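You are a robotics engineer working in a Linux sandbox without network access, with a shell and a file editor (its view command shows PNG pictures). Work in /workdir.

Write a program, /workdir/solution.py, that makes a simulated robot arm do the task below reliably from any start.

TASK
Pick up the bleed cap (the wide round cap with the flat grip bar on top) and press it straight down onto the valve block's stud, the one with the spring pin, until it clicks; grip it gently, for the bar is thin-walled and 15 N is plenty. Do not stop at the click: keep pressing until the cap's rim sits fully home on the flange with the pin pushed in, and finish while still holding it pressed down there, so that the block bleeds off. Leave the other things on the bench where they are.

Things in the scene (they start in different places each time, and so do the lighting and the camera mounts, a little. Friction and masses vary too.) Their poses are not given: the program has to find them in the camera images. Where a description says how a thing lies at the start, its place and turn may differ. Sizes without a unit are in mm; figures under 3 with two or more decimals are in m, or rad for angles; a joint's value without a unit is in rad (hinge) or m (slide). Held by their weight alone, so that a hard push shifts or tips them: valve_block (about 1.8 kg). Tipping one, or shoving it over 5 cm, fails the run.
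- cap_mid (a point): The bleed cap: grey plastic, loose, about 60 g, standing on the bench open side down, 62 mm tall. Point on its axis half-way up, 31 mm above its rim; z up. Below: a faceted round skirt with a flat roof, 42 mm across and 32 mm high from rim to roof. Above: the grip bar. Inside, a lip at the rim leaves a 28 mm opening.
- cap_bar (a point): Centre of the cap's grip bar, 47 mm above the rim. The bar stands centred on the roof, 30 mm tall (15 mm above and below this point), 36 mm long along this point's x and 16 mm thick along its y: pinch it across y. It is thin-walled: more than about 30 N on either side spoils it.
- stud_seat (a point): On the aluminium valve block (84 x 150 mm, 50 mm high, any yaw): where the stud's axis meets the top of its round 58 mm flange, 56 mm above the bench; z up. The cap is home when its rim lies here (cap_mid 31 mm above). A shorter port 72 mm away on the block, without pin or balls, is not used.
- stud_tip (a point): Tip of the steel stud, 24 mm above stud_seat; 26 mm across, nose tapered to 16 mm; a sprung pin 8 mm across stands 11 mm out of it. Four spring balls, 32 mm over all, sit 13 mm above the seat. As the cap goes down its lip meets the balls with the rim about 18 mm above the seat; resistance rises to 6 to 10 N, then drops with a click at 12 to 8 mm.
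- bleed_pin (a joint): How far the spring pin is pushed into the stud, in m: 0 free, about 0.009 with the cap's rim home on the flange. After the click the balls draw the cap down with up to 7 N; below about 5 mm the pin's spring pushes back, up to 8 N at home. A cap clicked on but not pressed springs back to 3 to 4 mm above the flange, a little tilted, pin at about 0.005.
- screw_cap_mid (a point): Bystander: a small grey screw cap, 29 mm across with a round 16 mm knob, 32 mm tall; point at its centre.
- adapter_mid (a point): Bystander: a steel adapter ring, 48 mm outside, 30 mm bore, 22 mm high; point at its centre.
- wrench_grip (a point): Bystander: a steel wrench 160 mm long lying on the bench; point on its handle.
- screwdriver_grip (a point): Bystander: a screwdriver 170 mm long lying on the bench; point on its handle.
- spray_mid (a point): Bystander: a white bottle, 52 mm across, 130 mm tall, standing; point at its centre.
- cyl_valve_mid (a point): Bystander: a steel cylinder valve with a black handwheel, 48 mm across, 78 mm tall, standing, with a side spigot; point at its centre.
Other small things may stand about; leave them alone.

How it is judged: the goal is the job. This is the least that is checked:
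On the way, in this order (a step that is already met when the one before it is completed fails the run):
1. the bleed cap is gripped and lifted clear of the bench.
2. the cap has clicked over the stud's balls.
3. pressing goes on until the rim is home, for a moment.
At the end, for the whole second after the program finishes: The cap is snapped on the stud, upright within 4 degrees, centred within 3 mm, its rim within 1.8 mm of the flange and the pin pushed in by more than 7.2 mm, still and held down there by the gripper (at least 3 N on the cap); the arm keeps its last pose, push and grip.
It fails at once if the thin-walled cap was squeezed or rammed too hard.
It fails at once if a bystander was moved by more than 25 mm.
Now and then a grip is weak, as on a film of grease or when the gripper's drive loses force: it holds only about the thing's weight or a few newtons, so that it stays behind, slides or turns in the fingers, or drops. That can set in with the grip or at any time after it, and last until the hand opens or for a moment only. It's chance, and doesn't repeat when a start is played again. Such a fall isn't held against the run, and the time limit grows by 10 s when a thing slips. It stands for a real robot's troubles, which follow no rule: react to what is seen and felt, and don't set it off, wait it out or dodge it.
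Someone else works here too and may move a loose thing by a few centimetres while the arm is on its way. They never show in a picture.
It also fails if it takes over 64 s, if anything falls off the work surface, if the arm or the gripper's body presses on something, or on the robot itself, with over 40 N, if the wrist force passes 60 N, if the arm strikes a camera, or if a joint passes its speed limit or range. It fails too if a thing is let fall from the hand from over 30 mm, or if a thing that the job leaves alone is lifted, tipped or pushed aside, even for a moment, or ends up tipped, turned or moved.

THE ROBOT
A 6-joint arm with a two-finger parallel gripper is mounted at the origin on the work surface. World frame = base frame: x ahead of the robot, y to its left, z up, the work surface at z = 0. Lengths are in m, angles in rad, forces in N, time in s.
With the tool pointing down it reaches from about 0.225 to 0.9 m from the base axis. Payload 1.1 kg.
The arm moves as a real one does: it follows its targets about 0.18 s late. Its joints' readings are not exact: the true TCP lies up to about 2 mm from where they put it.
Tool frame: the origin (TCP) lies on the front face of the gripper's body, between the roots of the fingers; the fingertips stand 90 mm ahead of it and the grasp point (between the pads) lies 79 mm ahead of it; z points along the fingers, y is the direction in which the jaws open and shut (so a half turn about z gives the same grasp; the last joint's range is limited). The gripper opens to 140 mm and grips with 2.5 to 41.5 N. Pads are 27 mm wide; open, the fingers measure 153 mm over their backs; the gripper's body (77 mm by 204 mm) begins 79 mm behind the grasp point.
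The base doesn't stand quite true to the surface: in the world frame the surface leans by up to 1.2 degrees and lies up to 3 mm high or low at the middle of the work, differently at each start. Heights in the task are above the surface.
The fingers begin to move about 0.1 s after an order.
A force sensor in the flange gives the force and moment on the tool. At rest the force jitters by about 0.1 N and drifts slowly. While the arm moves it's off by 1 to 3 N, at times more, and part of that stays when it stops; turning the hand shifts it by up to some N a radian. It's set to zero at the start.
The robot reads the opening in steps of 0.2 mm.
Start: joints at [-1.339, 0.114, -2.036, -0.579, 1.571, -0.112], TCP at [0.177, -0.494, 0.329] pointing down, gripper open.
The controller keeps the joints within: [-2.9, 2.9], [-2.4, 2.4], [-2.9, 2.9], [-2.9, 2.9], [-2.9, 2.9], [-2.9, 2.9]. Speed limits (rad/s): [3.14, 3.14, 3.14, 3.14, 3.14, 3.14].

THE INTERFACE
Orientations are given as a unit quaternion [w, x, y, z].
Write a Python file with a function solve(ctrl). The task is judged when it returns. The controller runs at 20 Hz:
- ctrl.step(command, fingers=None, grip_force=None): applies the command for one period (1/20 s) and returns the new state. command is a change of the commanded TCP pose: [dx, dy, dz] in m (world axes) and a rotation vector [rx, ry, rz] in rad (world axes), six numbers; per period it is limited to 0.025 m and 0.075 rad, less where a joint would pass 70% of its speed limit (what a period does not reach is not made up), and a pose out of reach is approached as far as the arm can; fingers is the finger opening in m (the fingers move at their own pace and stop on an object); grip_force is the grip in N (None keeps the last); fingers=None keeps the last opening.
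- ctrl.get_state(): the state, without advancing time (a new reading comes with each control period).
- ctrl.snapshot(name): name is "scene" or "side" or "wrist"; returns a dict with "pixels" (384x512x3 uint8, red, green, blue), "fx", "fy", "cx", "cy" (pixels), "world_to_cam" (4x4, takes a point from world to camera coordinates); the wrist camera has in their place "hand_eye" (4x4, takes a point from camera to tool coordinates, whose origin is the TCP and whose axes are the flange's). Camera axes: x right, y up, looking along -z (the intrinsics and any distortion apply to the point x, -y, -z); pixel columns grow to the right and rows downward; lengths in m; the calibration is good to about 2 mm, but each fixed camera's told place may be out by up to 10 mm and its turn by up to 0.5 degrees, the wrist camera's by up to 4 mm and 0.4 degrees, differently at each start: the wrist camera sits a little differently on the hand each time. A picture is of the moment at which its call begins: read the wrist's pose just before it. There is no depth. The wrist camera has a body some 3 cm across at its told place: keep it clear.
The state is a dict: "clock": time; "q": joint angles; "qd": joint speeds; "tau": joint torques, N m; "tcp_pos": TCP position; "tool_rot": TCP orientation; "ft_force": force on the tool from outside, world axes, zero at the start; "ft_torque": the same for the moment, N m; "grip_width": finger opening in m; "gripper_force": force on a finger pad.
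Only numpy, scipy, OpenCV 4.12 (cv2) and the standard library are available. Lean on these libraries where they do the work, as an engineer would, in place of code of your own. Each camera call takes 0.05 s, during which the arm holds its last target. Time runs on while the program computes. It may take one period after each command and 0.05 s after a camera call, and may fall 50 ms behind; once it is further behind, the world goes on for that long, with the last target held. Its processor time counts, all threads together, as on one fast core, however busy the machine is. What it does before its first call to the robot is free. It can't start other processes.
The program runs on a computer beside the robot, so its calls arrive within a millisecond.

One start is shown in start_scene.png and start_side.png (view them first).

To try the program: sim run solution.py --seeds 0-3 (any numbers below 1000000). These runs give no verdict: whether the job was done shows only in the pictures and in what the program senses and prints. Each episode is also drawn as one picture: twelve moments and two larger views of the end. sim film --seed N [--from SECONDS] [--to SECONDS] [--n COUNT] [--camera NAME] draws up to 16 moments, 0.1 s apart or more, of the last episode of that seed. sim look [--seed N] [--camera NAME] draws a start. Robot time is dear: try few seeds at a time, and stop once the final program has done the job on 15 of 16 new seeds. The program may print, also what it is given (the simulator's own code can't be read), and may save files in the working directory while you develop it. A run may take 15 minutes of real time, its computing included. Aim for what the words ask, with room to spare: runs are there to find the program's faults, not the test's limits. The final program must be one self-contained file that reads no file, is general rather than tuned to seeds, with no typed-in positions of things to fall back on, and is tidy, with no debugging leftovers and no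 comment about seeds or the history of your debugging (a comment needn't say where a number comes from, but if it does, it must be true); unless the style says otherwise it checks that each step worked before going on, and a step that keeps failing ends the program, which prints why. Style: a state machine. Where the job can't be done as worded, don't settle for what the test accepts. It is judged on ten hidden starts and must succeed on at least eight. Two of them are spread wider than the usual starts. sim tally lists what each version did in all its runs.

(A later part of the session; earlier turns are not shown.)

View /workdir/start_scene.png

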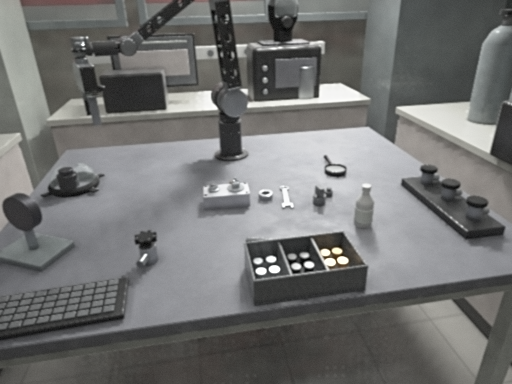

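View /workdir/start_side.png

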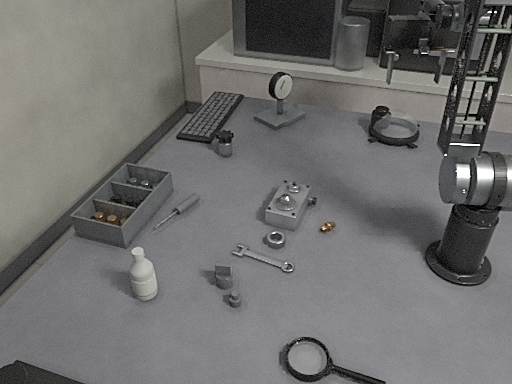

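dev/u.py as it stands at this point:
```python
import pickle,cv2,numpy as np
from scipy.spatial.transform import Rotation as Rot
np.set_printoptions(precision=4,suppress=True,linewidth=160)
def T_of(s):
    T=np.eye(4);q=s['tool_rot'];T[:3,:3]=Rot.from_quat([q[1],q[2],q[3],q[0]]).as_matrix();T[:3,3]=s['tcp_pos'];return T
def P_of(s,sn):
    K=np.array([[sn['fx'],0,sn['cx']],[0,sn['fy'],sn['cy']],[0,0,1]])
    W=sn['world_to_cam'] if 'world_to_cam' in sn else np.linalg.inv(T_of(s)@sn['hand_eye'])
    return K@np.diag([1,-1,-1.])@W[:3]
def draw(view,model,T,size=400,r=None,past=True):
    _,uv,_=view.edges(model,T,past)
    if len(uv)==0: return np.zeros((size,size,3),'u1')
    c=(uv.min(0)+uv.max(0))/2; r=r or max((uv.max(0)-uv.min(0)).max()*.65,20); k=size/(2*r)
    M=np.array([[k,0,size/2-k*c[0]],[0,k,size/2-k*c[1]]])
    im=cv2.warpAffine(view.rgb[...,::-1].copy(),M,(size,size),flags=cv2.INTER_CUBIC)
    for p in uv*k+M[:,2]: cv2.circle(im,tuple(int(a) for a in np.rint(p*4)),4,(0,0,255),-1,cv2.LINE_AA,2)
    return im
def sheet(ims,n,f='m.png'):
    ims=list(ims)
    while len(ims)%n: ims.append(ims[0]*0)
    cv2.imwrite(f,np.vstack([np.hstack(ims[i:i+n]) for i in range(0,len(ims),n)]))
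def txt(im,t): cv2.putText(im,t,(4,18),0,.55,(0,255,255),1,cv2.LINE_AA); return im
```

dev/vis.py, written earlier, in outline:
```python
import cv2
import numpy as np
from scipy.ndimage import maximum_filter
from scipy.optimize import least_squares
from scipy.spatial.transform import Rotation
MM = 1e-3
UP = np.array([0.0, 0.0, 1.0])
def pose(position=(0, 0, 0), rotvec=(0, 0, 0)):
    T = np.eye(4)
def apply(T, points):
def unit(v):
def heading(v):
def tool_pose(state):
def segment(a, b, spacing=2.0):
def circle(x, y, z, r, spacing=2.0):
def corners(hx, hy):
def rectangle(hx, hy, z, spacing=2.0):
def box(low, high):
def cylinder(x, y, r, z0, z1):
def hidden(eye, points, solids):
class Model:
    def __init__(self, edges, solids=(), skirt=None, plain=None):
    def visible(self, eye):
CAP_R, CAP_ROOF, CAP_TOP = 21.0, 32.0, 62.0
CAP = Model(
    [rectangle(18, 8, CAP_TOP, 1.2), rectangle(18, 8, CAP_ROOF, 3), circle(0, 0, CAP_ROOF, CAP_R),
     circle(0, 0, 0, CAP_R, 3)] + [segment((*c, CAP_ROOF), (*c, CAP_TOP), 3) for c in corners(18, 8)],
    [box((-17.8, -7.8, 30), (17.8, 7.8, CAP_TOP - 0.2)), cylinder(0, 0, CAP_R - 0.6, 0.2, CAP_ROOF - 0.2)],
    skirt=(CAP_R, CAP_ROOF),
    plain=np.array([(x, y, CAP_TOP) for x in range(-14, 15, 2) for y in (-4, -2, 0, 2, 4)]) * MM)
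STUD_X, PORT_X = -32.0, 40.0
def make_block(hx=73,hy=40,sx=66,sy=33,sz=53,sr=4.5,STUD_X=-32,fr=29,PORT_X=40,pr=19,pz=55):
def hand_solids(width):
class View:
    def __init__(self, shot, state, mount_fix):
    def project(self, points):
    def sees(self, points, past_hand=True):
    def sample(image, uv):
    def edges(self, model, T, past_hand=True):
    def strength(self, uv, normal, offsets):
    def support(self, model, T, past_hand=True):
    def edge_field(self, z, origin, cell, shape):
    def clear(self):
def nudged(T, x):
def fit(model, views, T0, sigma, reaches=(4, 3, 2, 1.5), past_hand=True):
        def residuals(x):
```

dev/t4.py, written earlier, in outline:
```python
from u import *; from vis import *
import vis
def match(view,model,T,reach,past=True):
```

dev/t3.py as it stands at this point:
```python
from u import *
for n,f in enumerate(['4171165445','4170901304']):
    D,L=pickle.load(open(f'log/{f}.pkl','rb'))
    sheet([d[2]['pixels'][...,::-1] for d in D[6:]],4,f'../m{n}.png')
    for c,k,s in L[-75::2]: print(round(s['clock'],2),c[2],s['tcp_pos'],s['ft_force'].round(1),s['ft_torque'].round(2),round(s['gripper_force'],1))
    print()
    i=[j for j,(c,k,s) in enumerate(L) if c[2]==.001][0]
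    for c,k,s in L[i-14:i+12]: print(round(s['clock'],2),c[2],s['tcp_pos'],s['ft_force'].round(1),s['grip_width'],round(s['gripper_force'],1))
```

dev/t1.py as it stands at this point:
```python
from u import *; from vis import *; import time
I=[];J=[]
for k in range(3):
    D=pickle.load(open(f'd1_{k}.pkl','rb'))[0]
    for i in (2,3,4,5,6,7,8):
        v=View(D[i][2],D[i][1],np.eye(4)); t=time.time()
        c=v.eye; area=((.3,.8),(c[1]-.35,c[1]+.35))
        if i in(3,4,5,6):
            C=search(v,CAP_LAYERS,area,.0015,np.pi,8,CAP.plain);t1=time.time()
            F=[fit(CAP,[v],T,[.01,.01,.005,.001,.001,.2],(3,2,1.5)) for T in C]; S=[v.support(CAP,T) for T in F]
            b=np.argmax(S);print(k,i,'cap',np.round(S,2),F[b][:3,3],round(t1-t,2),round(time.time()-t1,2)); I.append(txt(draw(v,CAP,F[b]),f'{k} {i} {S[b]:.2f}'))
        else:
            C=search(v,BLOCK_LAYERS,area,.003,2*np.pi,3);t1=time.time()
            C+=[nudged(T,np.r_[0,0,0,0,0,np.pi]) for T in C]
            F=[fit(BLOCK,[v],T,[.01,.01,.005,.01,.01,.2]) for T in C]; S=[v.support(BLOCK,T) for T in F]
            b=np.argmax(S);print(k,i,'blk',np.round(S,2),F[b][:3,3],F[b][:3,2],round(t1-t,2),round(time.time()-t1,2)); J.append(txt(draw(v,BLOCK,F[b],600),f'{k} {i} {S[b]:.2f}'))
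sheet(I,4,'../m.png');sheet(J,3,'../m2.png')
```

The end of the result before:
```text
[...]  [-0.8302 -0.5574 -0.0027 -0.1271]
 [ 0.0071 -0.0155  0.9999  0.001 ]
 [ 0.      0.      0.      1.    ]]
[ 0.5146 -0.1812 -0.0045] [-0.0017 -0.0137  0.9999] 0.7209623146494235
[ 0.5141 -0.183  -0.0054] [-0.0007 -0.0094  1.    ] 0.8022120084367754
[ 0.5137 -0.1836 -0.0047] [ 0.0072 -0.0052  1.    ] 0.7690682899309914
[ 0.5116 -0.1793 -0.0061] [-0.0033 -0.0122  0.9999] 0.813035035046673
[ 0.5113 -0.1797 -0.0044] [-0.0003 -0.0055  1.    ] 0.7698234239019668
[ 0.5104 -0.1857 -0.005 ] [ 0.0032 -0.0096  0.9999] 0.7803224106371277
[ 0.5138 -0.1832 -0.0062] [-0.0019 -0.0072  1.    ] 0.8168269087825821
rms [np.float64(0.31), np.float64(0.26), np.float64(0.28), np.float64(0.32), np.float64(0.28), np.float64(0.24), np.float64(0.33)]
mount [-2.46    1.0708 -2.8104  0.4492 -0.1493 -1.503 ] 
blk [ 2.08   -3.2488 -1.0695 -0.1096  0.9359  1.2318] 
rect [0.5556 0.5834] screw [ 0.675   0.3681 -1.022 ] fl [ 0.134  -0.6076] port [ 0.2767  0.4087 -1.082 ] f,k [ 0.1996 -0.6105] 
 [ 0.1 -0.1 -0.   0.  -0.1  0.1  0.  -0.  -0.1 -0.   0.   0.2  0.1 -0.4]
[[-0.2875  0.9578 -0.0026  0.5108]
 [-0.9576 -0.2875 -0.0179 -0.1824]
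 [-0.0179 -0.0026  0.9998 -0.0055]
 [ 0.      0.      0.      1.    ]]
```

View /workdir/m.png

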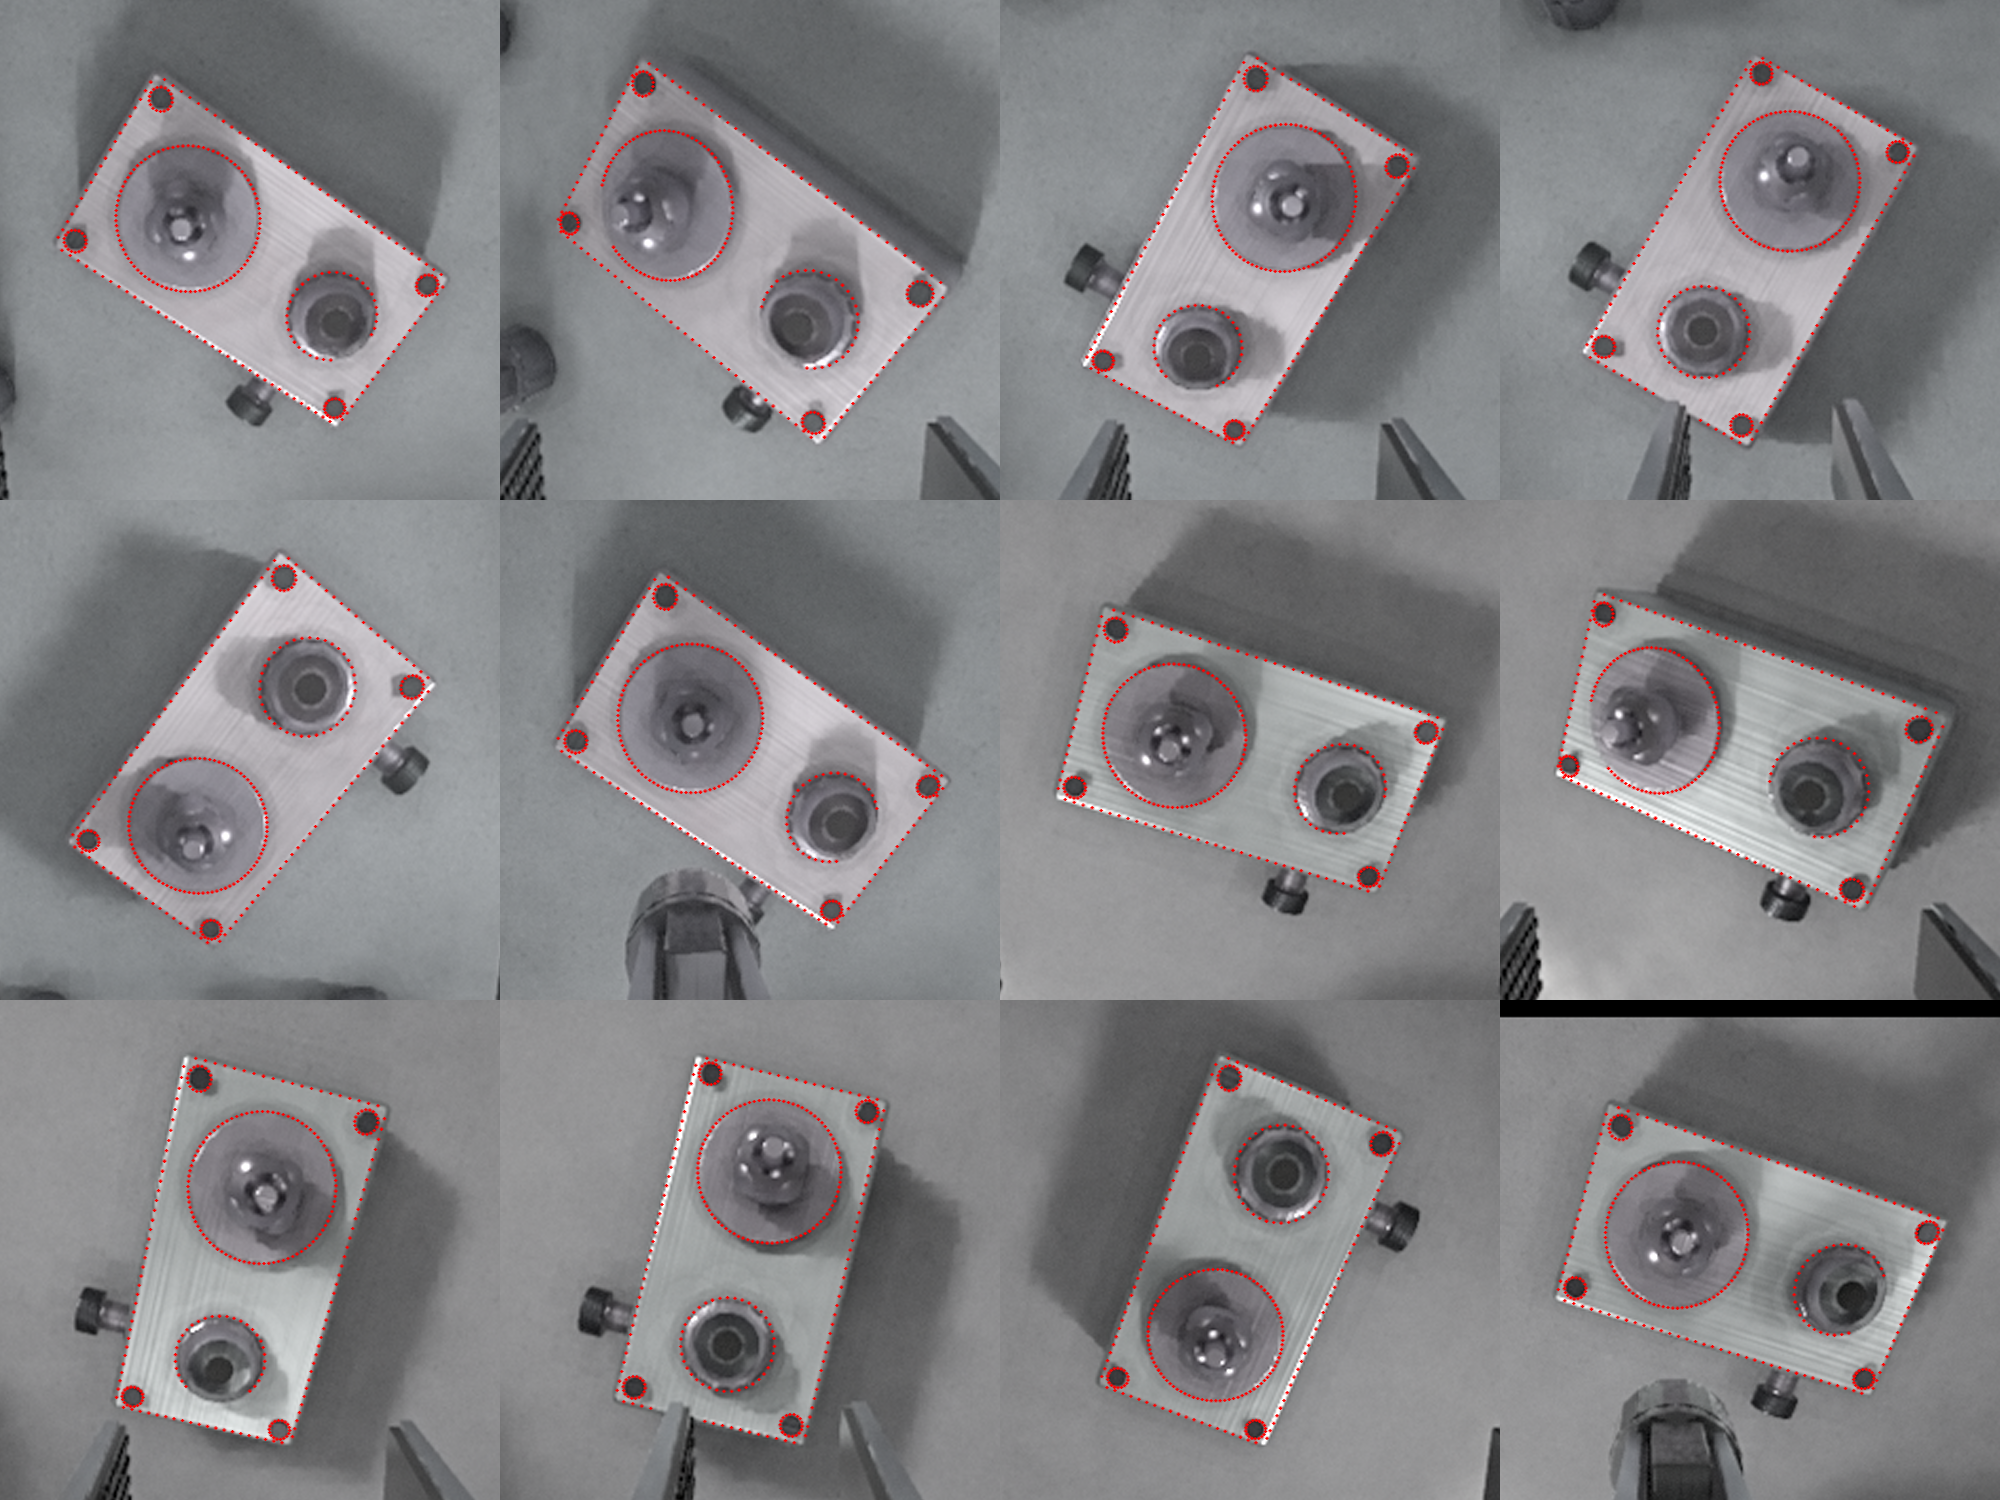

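```bash
cd /workdir/dev; cat > t5.py <<'E'
from u import *; from vis import *; from t4 import match
def pads(w,hx=12,z0=33,z1=88,dl=0.5,dr=0):
    w=w/MM/2;E=[]
    for y in (w+dr,-w-dl):
        E+=[segment((-hx,y,z1),(hx,y,z1),1),segment((-hx,y,z0),(-hx,y,z1),2)]
    y=w+dr
    E+=[segment((-hx,y,z0),(-hx,y+3,z0),.5),segment((-hx,-w-dl,z0),(-hx,-w-dl-2.5,z0),.5)]
    for s in (1,-1):
        E+=[segment((13.5,s*(w+6.5),40),(13.5,s*(w+6.5),90),2)]
    return Model(E)
if __name__=='__main__':
  I=[]
  for f,m in [('4171165445',[-0.7744,0.8451,-3.4649,-0.0726,0.3888,0.15]),('4170901304',[-2.46,1.0708,-2.8104,0.4492,-0.1493,-1.503])]:
    D,L=pickle.load(open(f'log/{f}.pkl','rb')); m=np.array(m);F=pose(m[:3]*MM,m[3:]*.01)
    for i in (1,4):
        v=View(D[i][2],D[i][1],F); M=pads(v.width); _,uv,_=v.edges(M,v.tool,False)
        for side in (0,1):
            k=uv[(uv[:,0]>260)==side]; c=k.mean(0); K=4.2
            A=np.array([[K,0,250-K*c[0]],[0,K,250-K*c[1]-30]]); im=cv2.warpAffine((255*(v.rgb[...,::-1]/255)**.7).astype('u1'),A,(500,560),flags=cv2.INTER_CUBIC)
            for p in k*K+A[:,2]: cv2.circle(im,tuple(int(a) for a in np.rint(p*4)),4,(0,0,255),-1,cv2.LINE_AA,2)
            I.append(im)
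  sheet(I,4,'../m.png')
E
python3 t5.py
```

View /workdir/m.png

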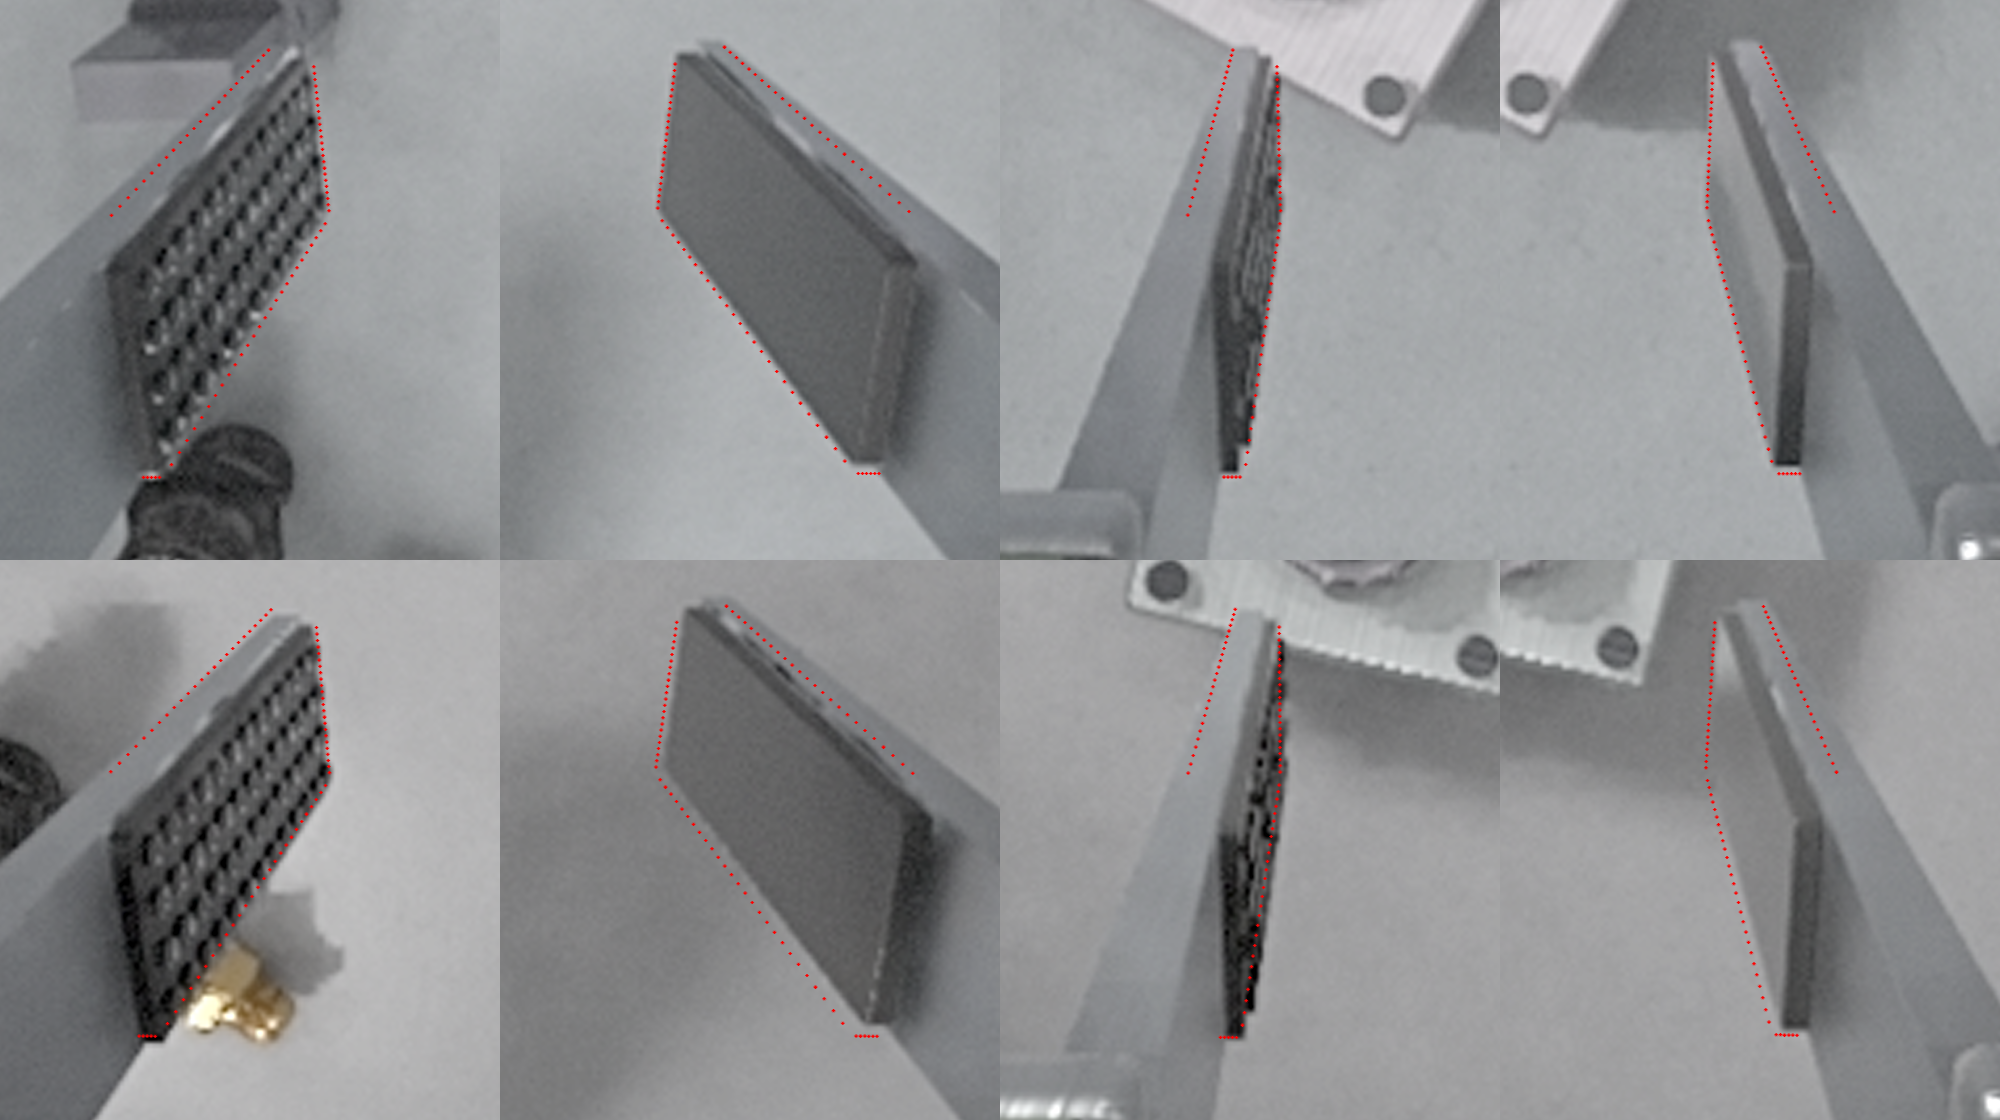

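```bash
cd /workdir/dev; cat > t6.py <<'E'
from u import *; from vis import *
def pads(w,hx=12,z0=34.5,z1=88.5,dl=0.7,dr=0):
    w=w/MM/2;E=[]
    for y,s in ((w+dr,1),(-w-dl,-1)):
        E+=[segment((-hx,y,z1),(hx,y,z1),1),segment((-hx,y,z0),(-hx,y,z1),2),segment((-hx,y,z0),(-hx,s*(w+3),z0),.4),
        segment((hx,s*(w+3),z0),(hx,s*(w+3),z1),2),segment((hx,s*(w+3),z0),(-hx,s*(w+3),z0),2),segment((hx,y,z1),(hx,s*(w+3),z1),.5)]
    return Model([e-[0,0,.07,0,0,0] for e in E])
I=[]
def go(D,i,show):
    v=View(D[i][2],D[i][1],np.eye(4)); M=pads(v.width); T0=v.tool@pose((0,0,.07))
    g=np.arange(-4,4.1,2)*MM
    C=sorted([nudged(T0,[a,b,c,0,0,0]) for a in g for b in g for c in g],key=lambda T:-v.support(M,T,False))[:3]
    T=max([fit(M,[v],T,[.003]*3+[.003]*3,(3,2,1.5),False) for T in C],key=lambda T:v.support(M,T,False))
    X=np.linalg.inv(T0)@T; print(i,round(v.width,3),(-X[:3,3]/MM).round(2),Rotation.from_matrix(X[:3,:3]).as_rotvec(),round(v.support(M,T,False),2))
    if show:
        _,uv,_=v.edges(M,T,False)
        for side in (0,1):
            k=uv[(uv[:,0]>260)==side]; c=k.mean(0); K=4.2
            A=np.array([[K,0,250-K*c[0]],[0,K,250-K*c[1]]]); im=cv2.warpAffine((255*(v.rgb[...,::-1]/255)**.7).astype('u1'),A,(500,520),flags=cv2.INTER_CUBIC)
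            for p in k*K+A[:,2]: cv2.circle(im,tuple(int(a) for a in np.rint(p*4)),4,(0,0,255),-1,cv2.LINE_AA,2)
            I.append(im)
for f in ['4171165445','4170901304']:
    D,L=pickle.load(open(f'log/{f}.pkl','rb'))
    for i in range(9): go(D,i,i in(0,3))
for k in range(3):
    D,L=pickle.load(open(f'd1_{k}.pkl','rb'))
    for i in range(2,7): go(D,i,i==2 and k!=1)
sheet(I,4,'../m.png')
E
python3 t6.py
```

View /workdir/m.png

```text
0 0.14 [-1.15  1.02 -2.34] [ 0.0015 -0.0003 -0.0032] 0.83
1 0.14 [-1.16  0.96 -2.54] [ 0.0013 -0.0004 -0.0015] 0.75
2 0.1 [-1.32  1.03 -2.64] [ 0.0003 -0.0003 -0.0003] 0.83
3 0.07 [-0.94  0.98 -2.73] [-0.0001  0.0005  0.0003] 0.89
4 0.04 [-0.43  0.93 -3.  ] [ 0.0004  0.0004 -0.0027] 0.86
5 0.14 [-1.2   1.13 -2.34] [ 0.0006  0.0002 -0.0026] 0.88
6 0.14 [-1.15  1.   -2.35] [ 0.0013 -0.0007 -0.0029] 0.87
7 0.14 [-1.11  1.01 -2.38] [ 0.0011 -0.0003 -0.0029] 0.83
8 0.07 [-1.01  1.05 -2.41] [ 0.0013  0.0004 -0.0019] 0.89
0 0.14 [-3.22  0.19 -0.86] [-0.0011  0.0011  0.0023] 0.8
1 0.14 [-3.14  0.2  -0.99] [-0.0023  0.0009  0.0017] 0.85
2 0.1 [-3.17  0.13 -1.04] [-0.0005  0.0007  0.0013] 0.86
3 0.07 [-2.95  0.14 -1.22] [-0.0014  0.0008  0.0011] 0.88
4 0.04 [-2.59 -0.   -1.71] [-0.0006  0.0006 -0.0013] 0.8
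5 0.14 [-3.2   0.27 -0.93] [-0.0029  0.001   0.0016] 0.85
6 0.14 [-3.17  0.21 -0.86] [-0.0011  0.0004  0.0018] 0.79
7 0.14 [-3.17  0.26 -0.82] [-0.002   0.0006  0.0015] 0.81
8 0.07 [-3.04  0.11 -1.13] [-0.0005  0.0006  0.0009] 0.87
2 0.14 [-0.67  1.11  2.5 ] [ 0.0011 -0.     -0.002 ] 0.78
3 0.14 [-0.71  1.09  2.37] [ 0.0012 -0.0001 -0.0022] 0.85
4 0.14 [-0.76  1.09  2.45] [ 0.0008  0.0005 -0.0009] 0.86
5 0.14 [-0.73  1.06  2.7 ] [-0.0006  0.0013 -0.0001] 0.83
6 0.14 [-0.72  0.92  2.19] [0.0014 0.0002 0.0005] 0.82
2 0.14 [2.63 0.46 0.41] [-0.0023 -0.0006  0.0022] 0.83
3 0.14 [2.55 0.49 0.37] [-0.0019  0.0001  0.0028] 0.86
4 0.14 [2.51 0.47 0.38] [-0.0018  0.0001  0.0034] 0.9
5 0.14 [2.48 0.49 0.23] [-0.0018 -0.0004  0.0029] 0.88
6 0.14 [2.53 0.47 0.44] [-0.0017  0.      0.0032] 0.88
2 0.14 [1.21 3.74 1.39] [ 0.0016  0.0001 -0.0013] 0.83
3 0.14 [1.22 3.76 1.39] [ 0.0015  0.0001 -0.0013] 0.87
4 0.14 [1.21 3.78 1.43] [ 0.0012  0.0004 -0.0015] 0.85
5 0.14 [1.21 3.8  1.46] [ 0.001   0.0002 -0.0017] 0.86
6 0.14 [1.24 3.78 1.41] [ 0.0013 -0.     -0.0015] 0.83
```

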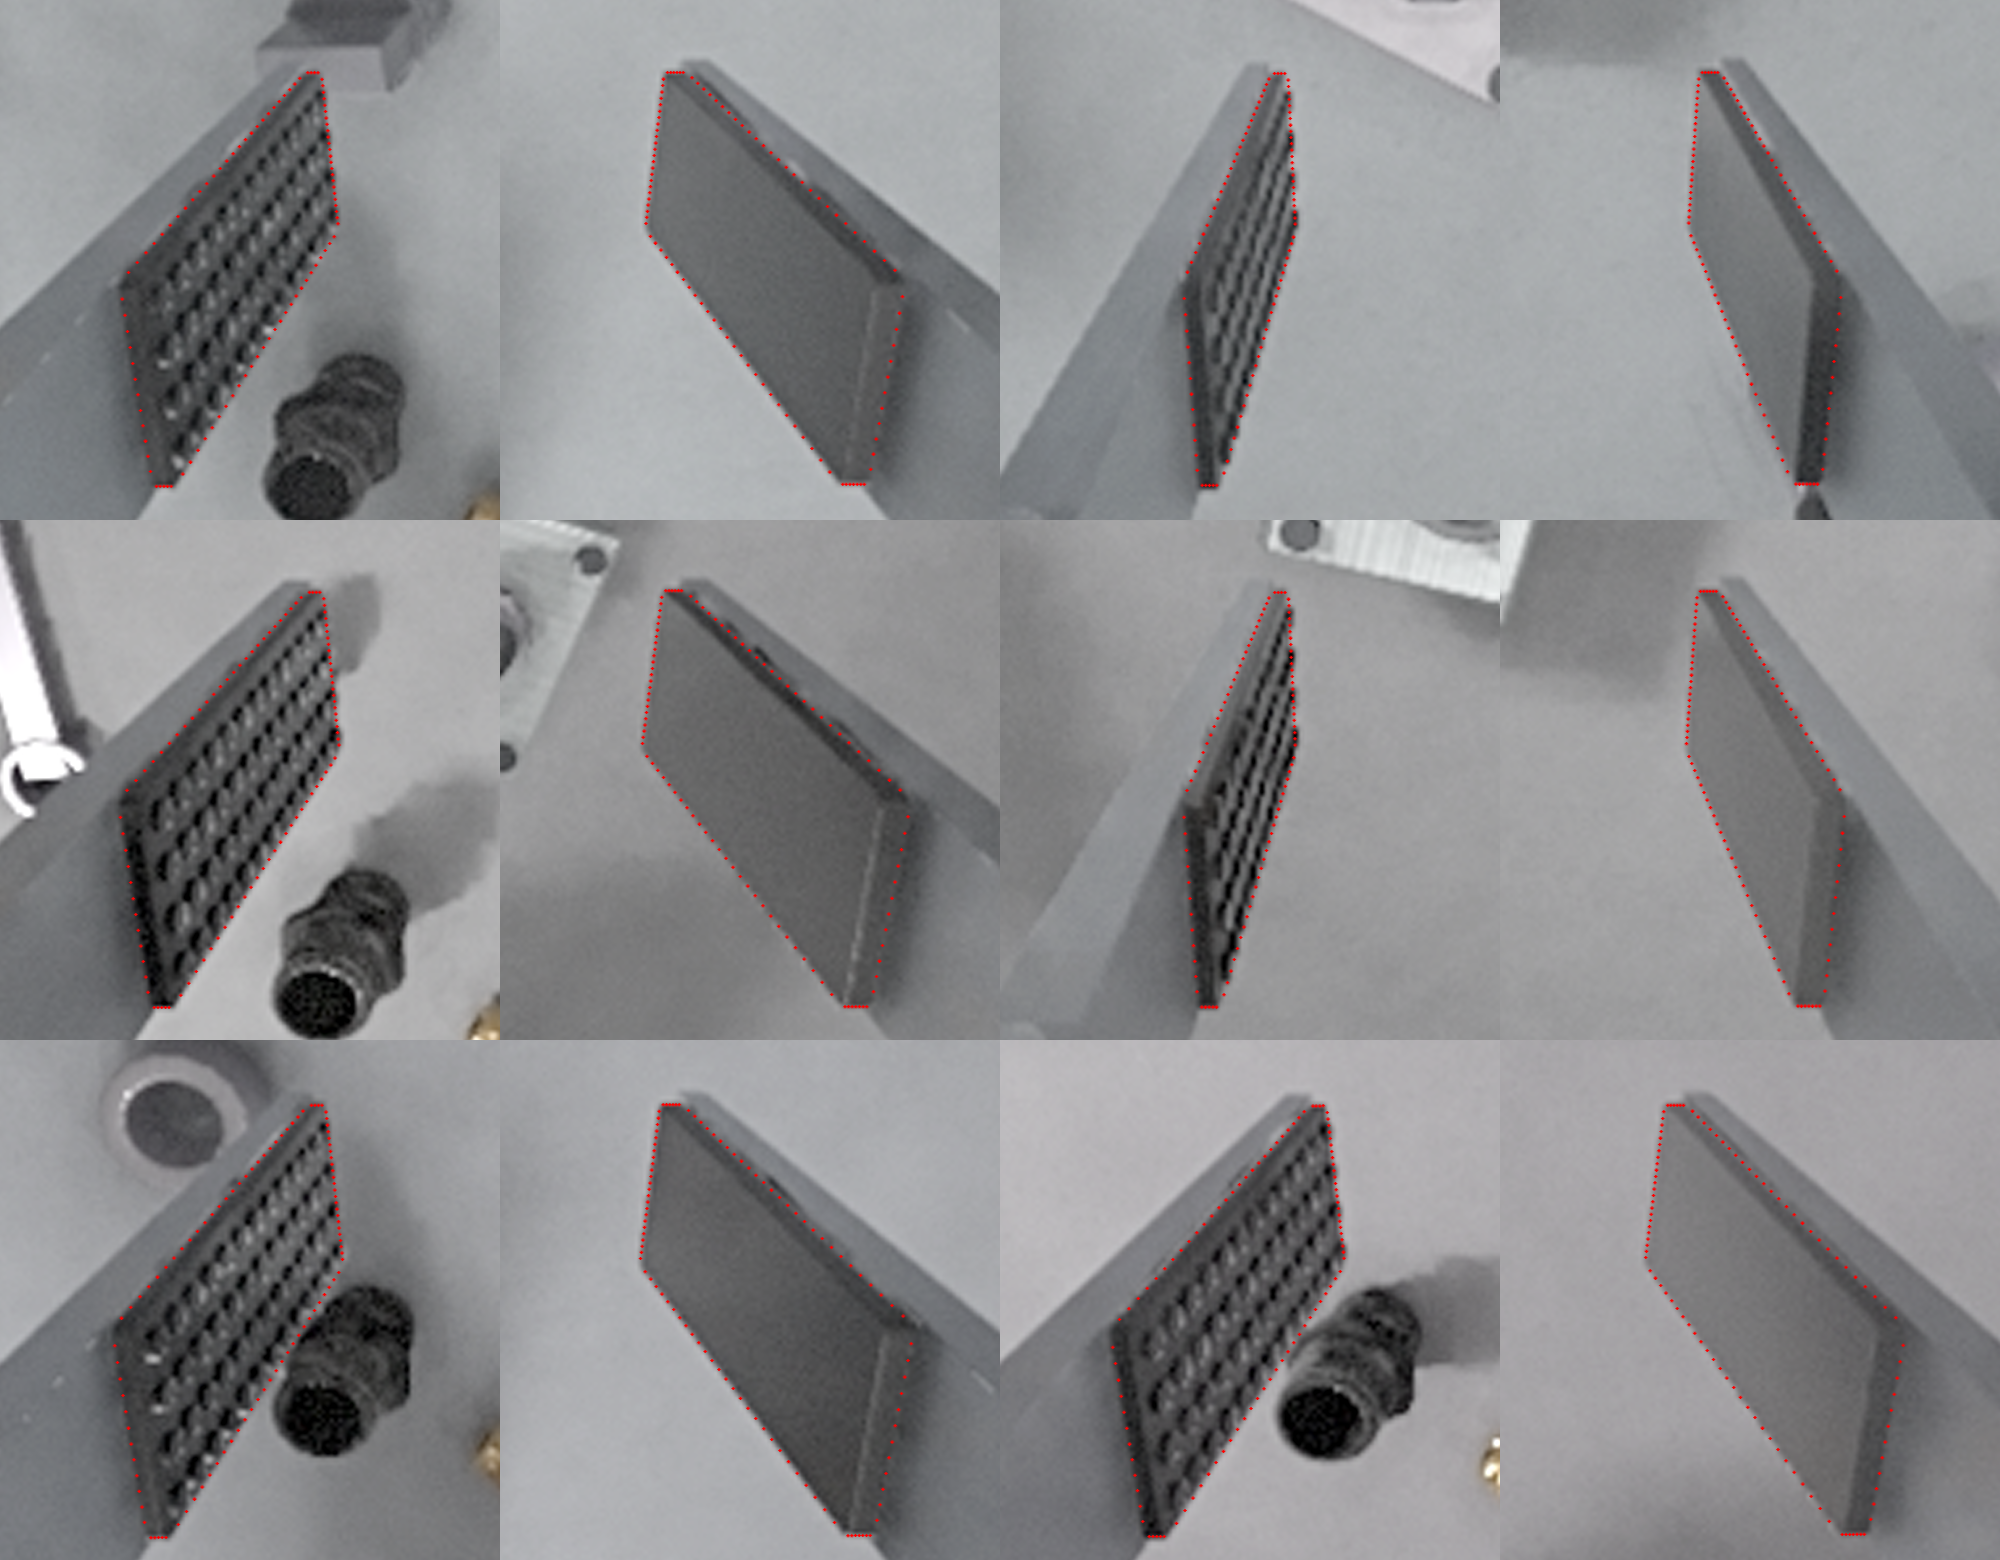

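```bash
cd /workdir/dev; cat > t7.py <<'E'
from u import *; from vis import *
I=[]
for f,m,c in [('4171165445',[-0.5,.95,-3.1],(.5193,.0166,.002)),('4170901304',[-2.6,.1,-1.7],(.4748,.2109,.002))]:
    D,L=pickle.load(open(f'log/{f}.pkl','rb')); F=pose(np.array(m)*MM)
    for i in (9,10,12,13,14,15):
        v=View(D[i][2],D[i][1],F)
        if i<11: T0=pose(c,heading(v.tool[:3,0])*UP)
        else: T0=v.tool@pose((0,0,.1235),(np.pi,0,0))
        T=max([fit(CAP,[v],nudged(T0,[a,0,0,0,0,0]),[.003,.003,.005,.001,.001,.05]) for a in (-.003,0,.003)],key=lambda T:v.support(CAP,T))
        print(i,T[:3,3],(np.linalg.inv(v.tool)@T)[:3,3],v.support(CAP,T))
        I.append(draw(v,CAP,T,500,62))
sheet(I,4,'../m.png')
E
python3 t7.py
```

View /workdir/m.png

```text
9 [ 0.5184  0.0169 -0.0013] [-0.0007  0.0013  0.1663] 0.5210266724834671
10 [ 0.5183  0.0165 -0.0001] [-0.0008  0.0013  0.1316] 0.5390311941353767
12 [0.5211 0.0161 0.0005] [-0.0006 -0.0003  0.1252] 0.4929144626054046
13 [0.5189 0.0164 0.1083] [-0.0006 -0.0002  0.1253] 0.552712589639109
14 [ 0.5432 -0.0997  0.1049] [-0.0009 -0.0002  0.1265] 0.6542499845039914
15 [ 0.6124 -0.1002  0.0985] [-0.0009 -0.0002  0.1264] 0.5800695718107922
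9 [ 0.4744  0.2077 -0.0037] [-0.0034 -0.0022  0.1728] 0.4862701458995581
10 [ 0.4741  0.2075 -0.0029] [-0.0037 -0.0003  0.1344] 0.5628575721469079
12 [0.4753 0.2098 0.0012] [-0.0015 -0.0003  0.1239] 0.39734682773012653
13 [0.4743 0.2091 0.1082] [-0.0016  0.0006  0.125 ] 0.5128532644184594
14 [ 0.4523 -0.151   0.0989] [-0.002   0.0002  0.1255] 0.5899651512812847
15 [ 0.5205 -0.1541  0.0914] [-0.0026  0.0009  0.1264] 0.4766485592888037
```

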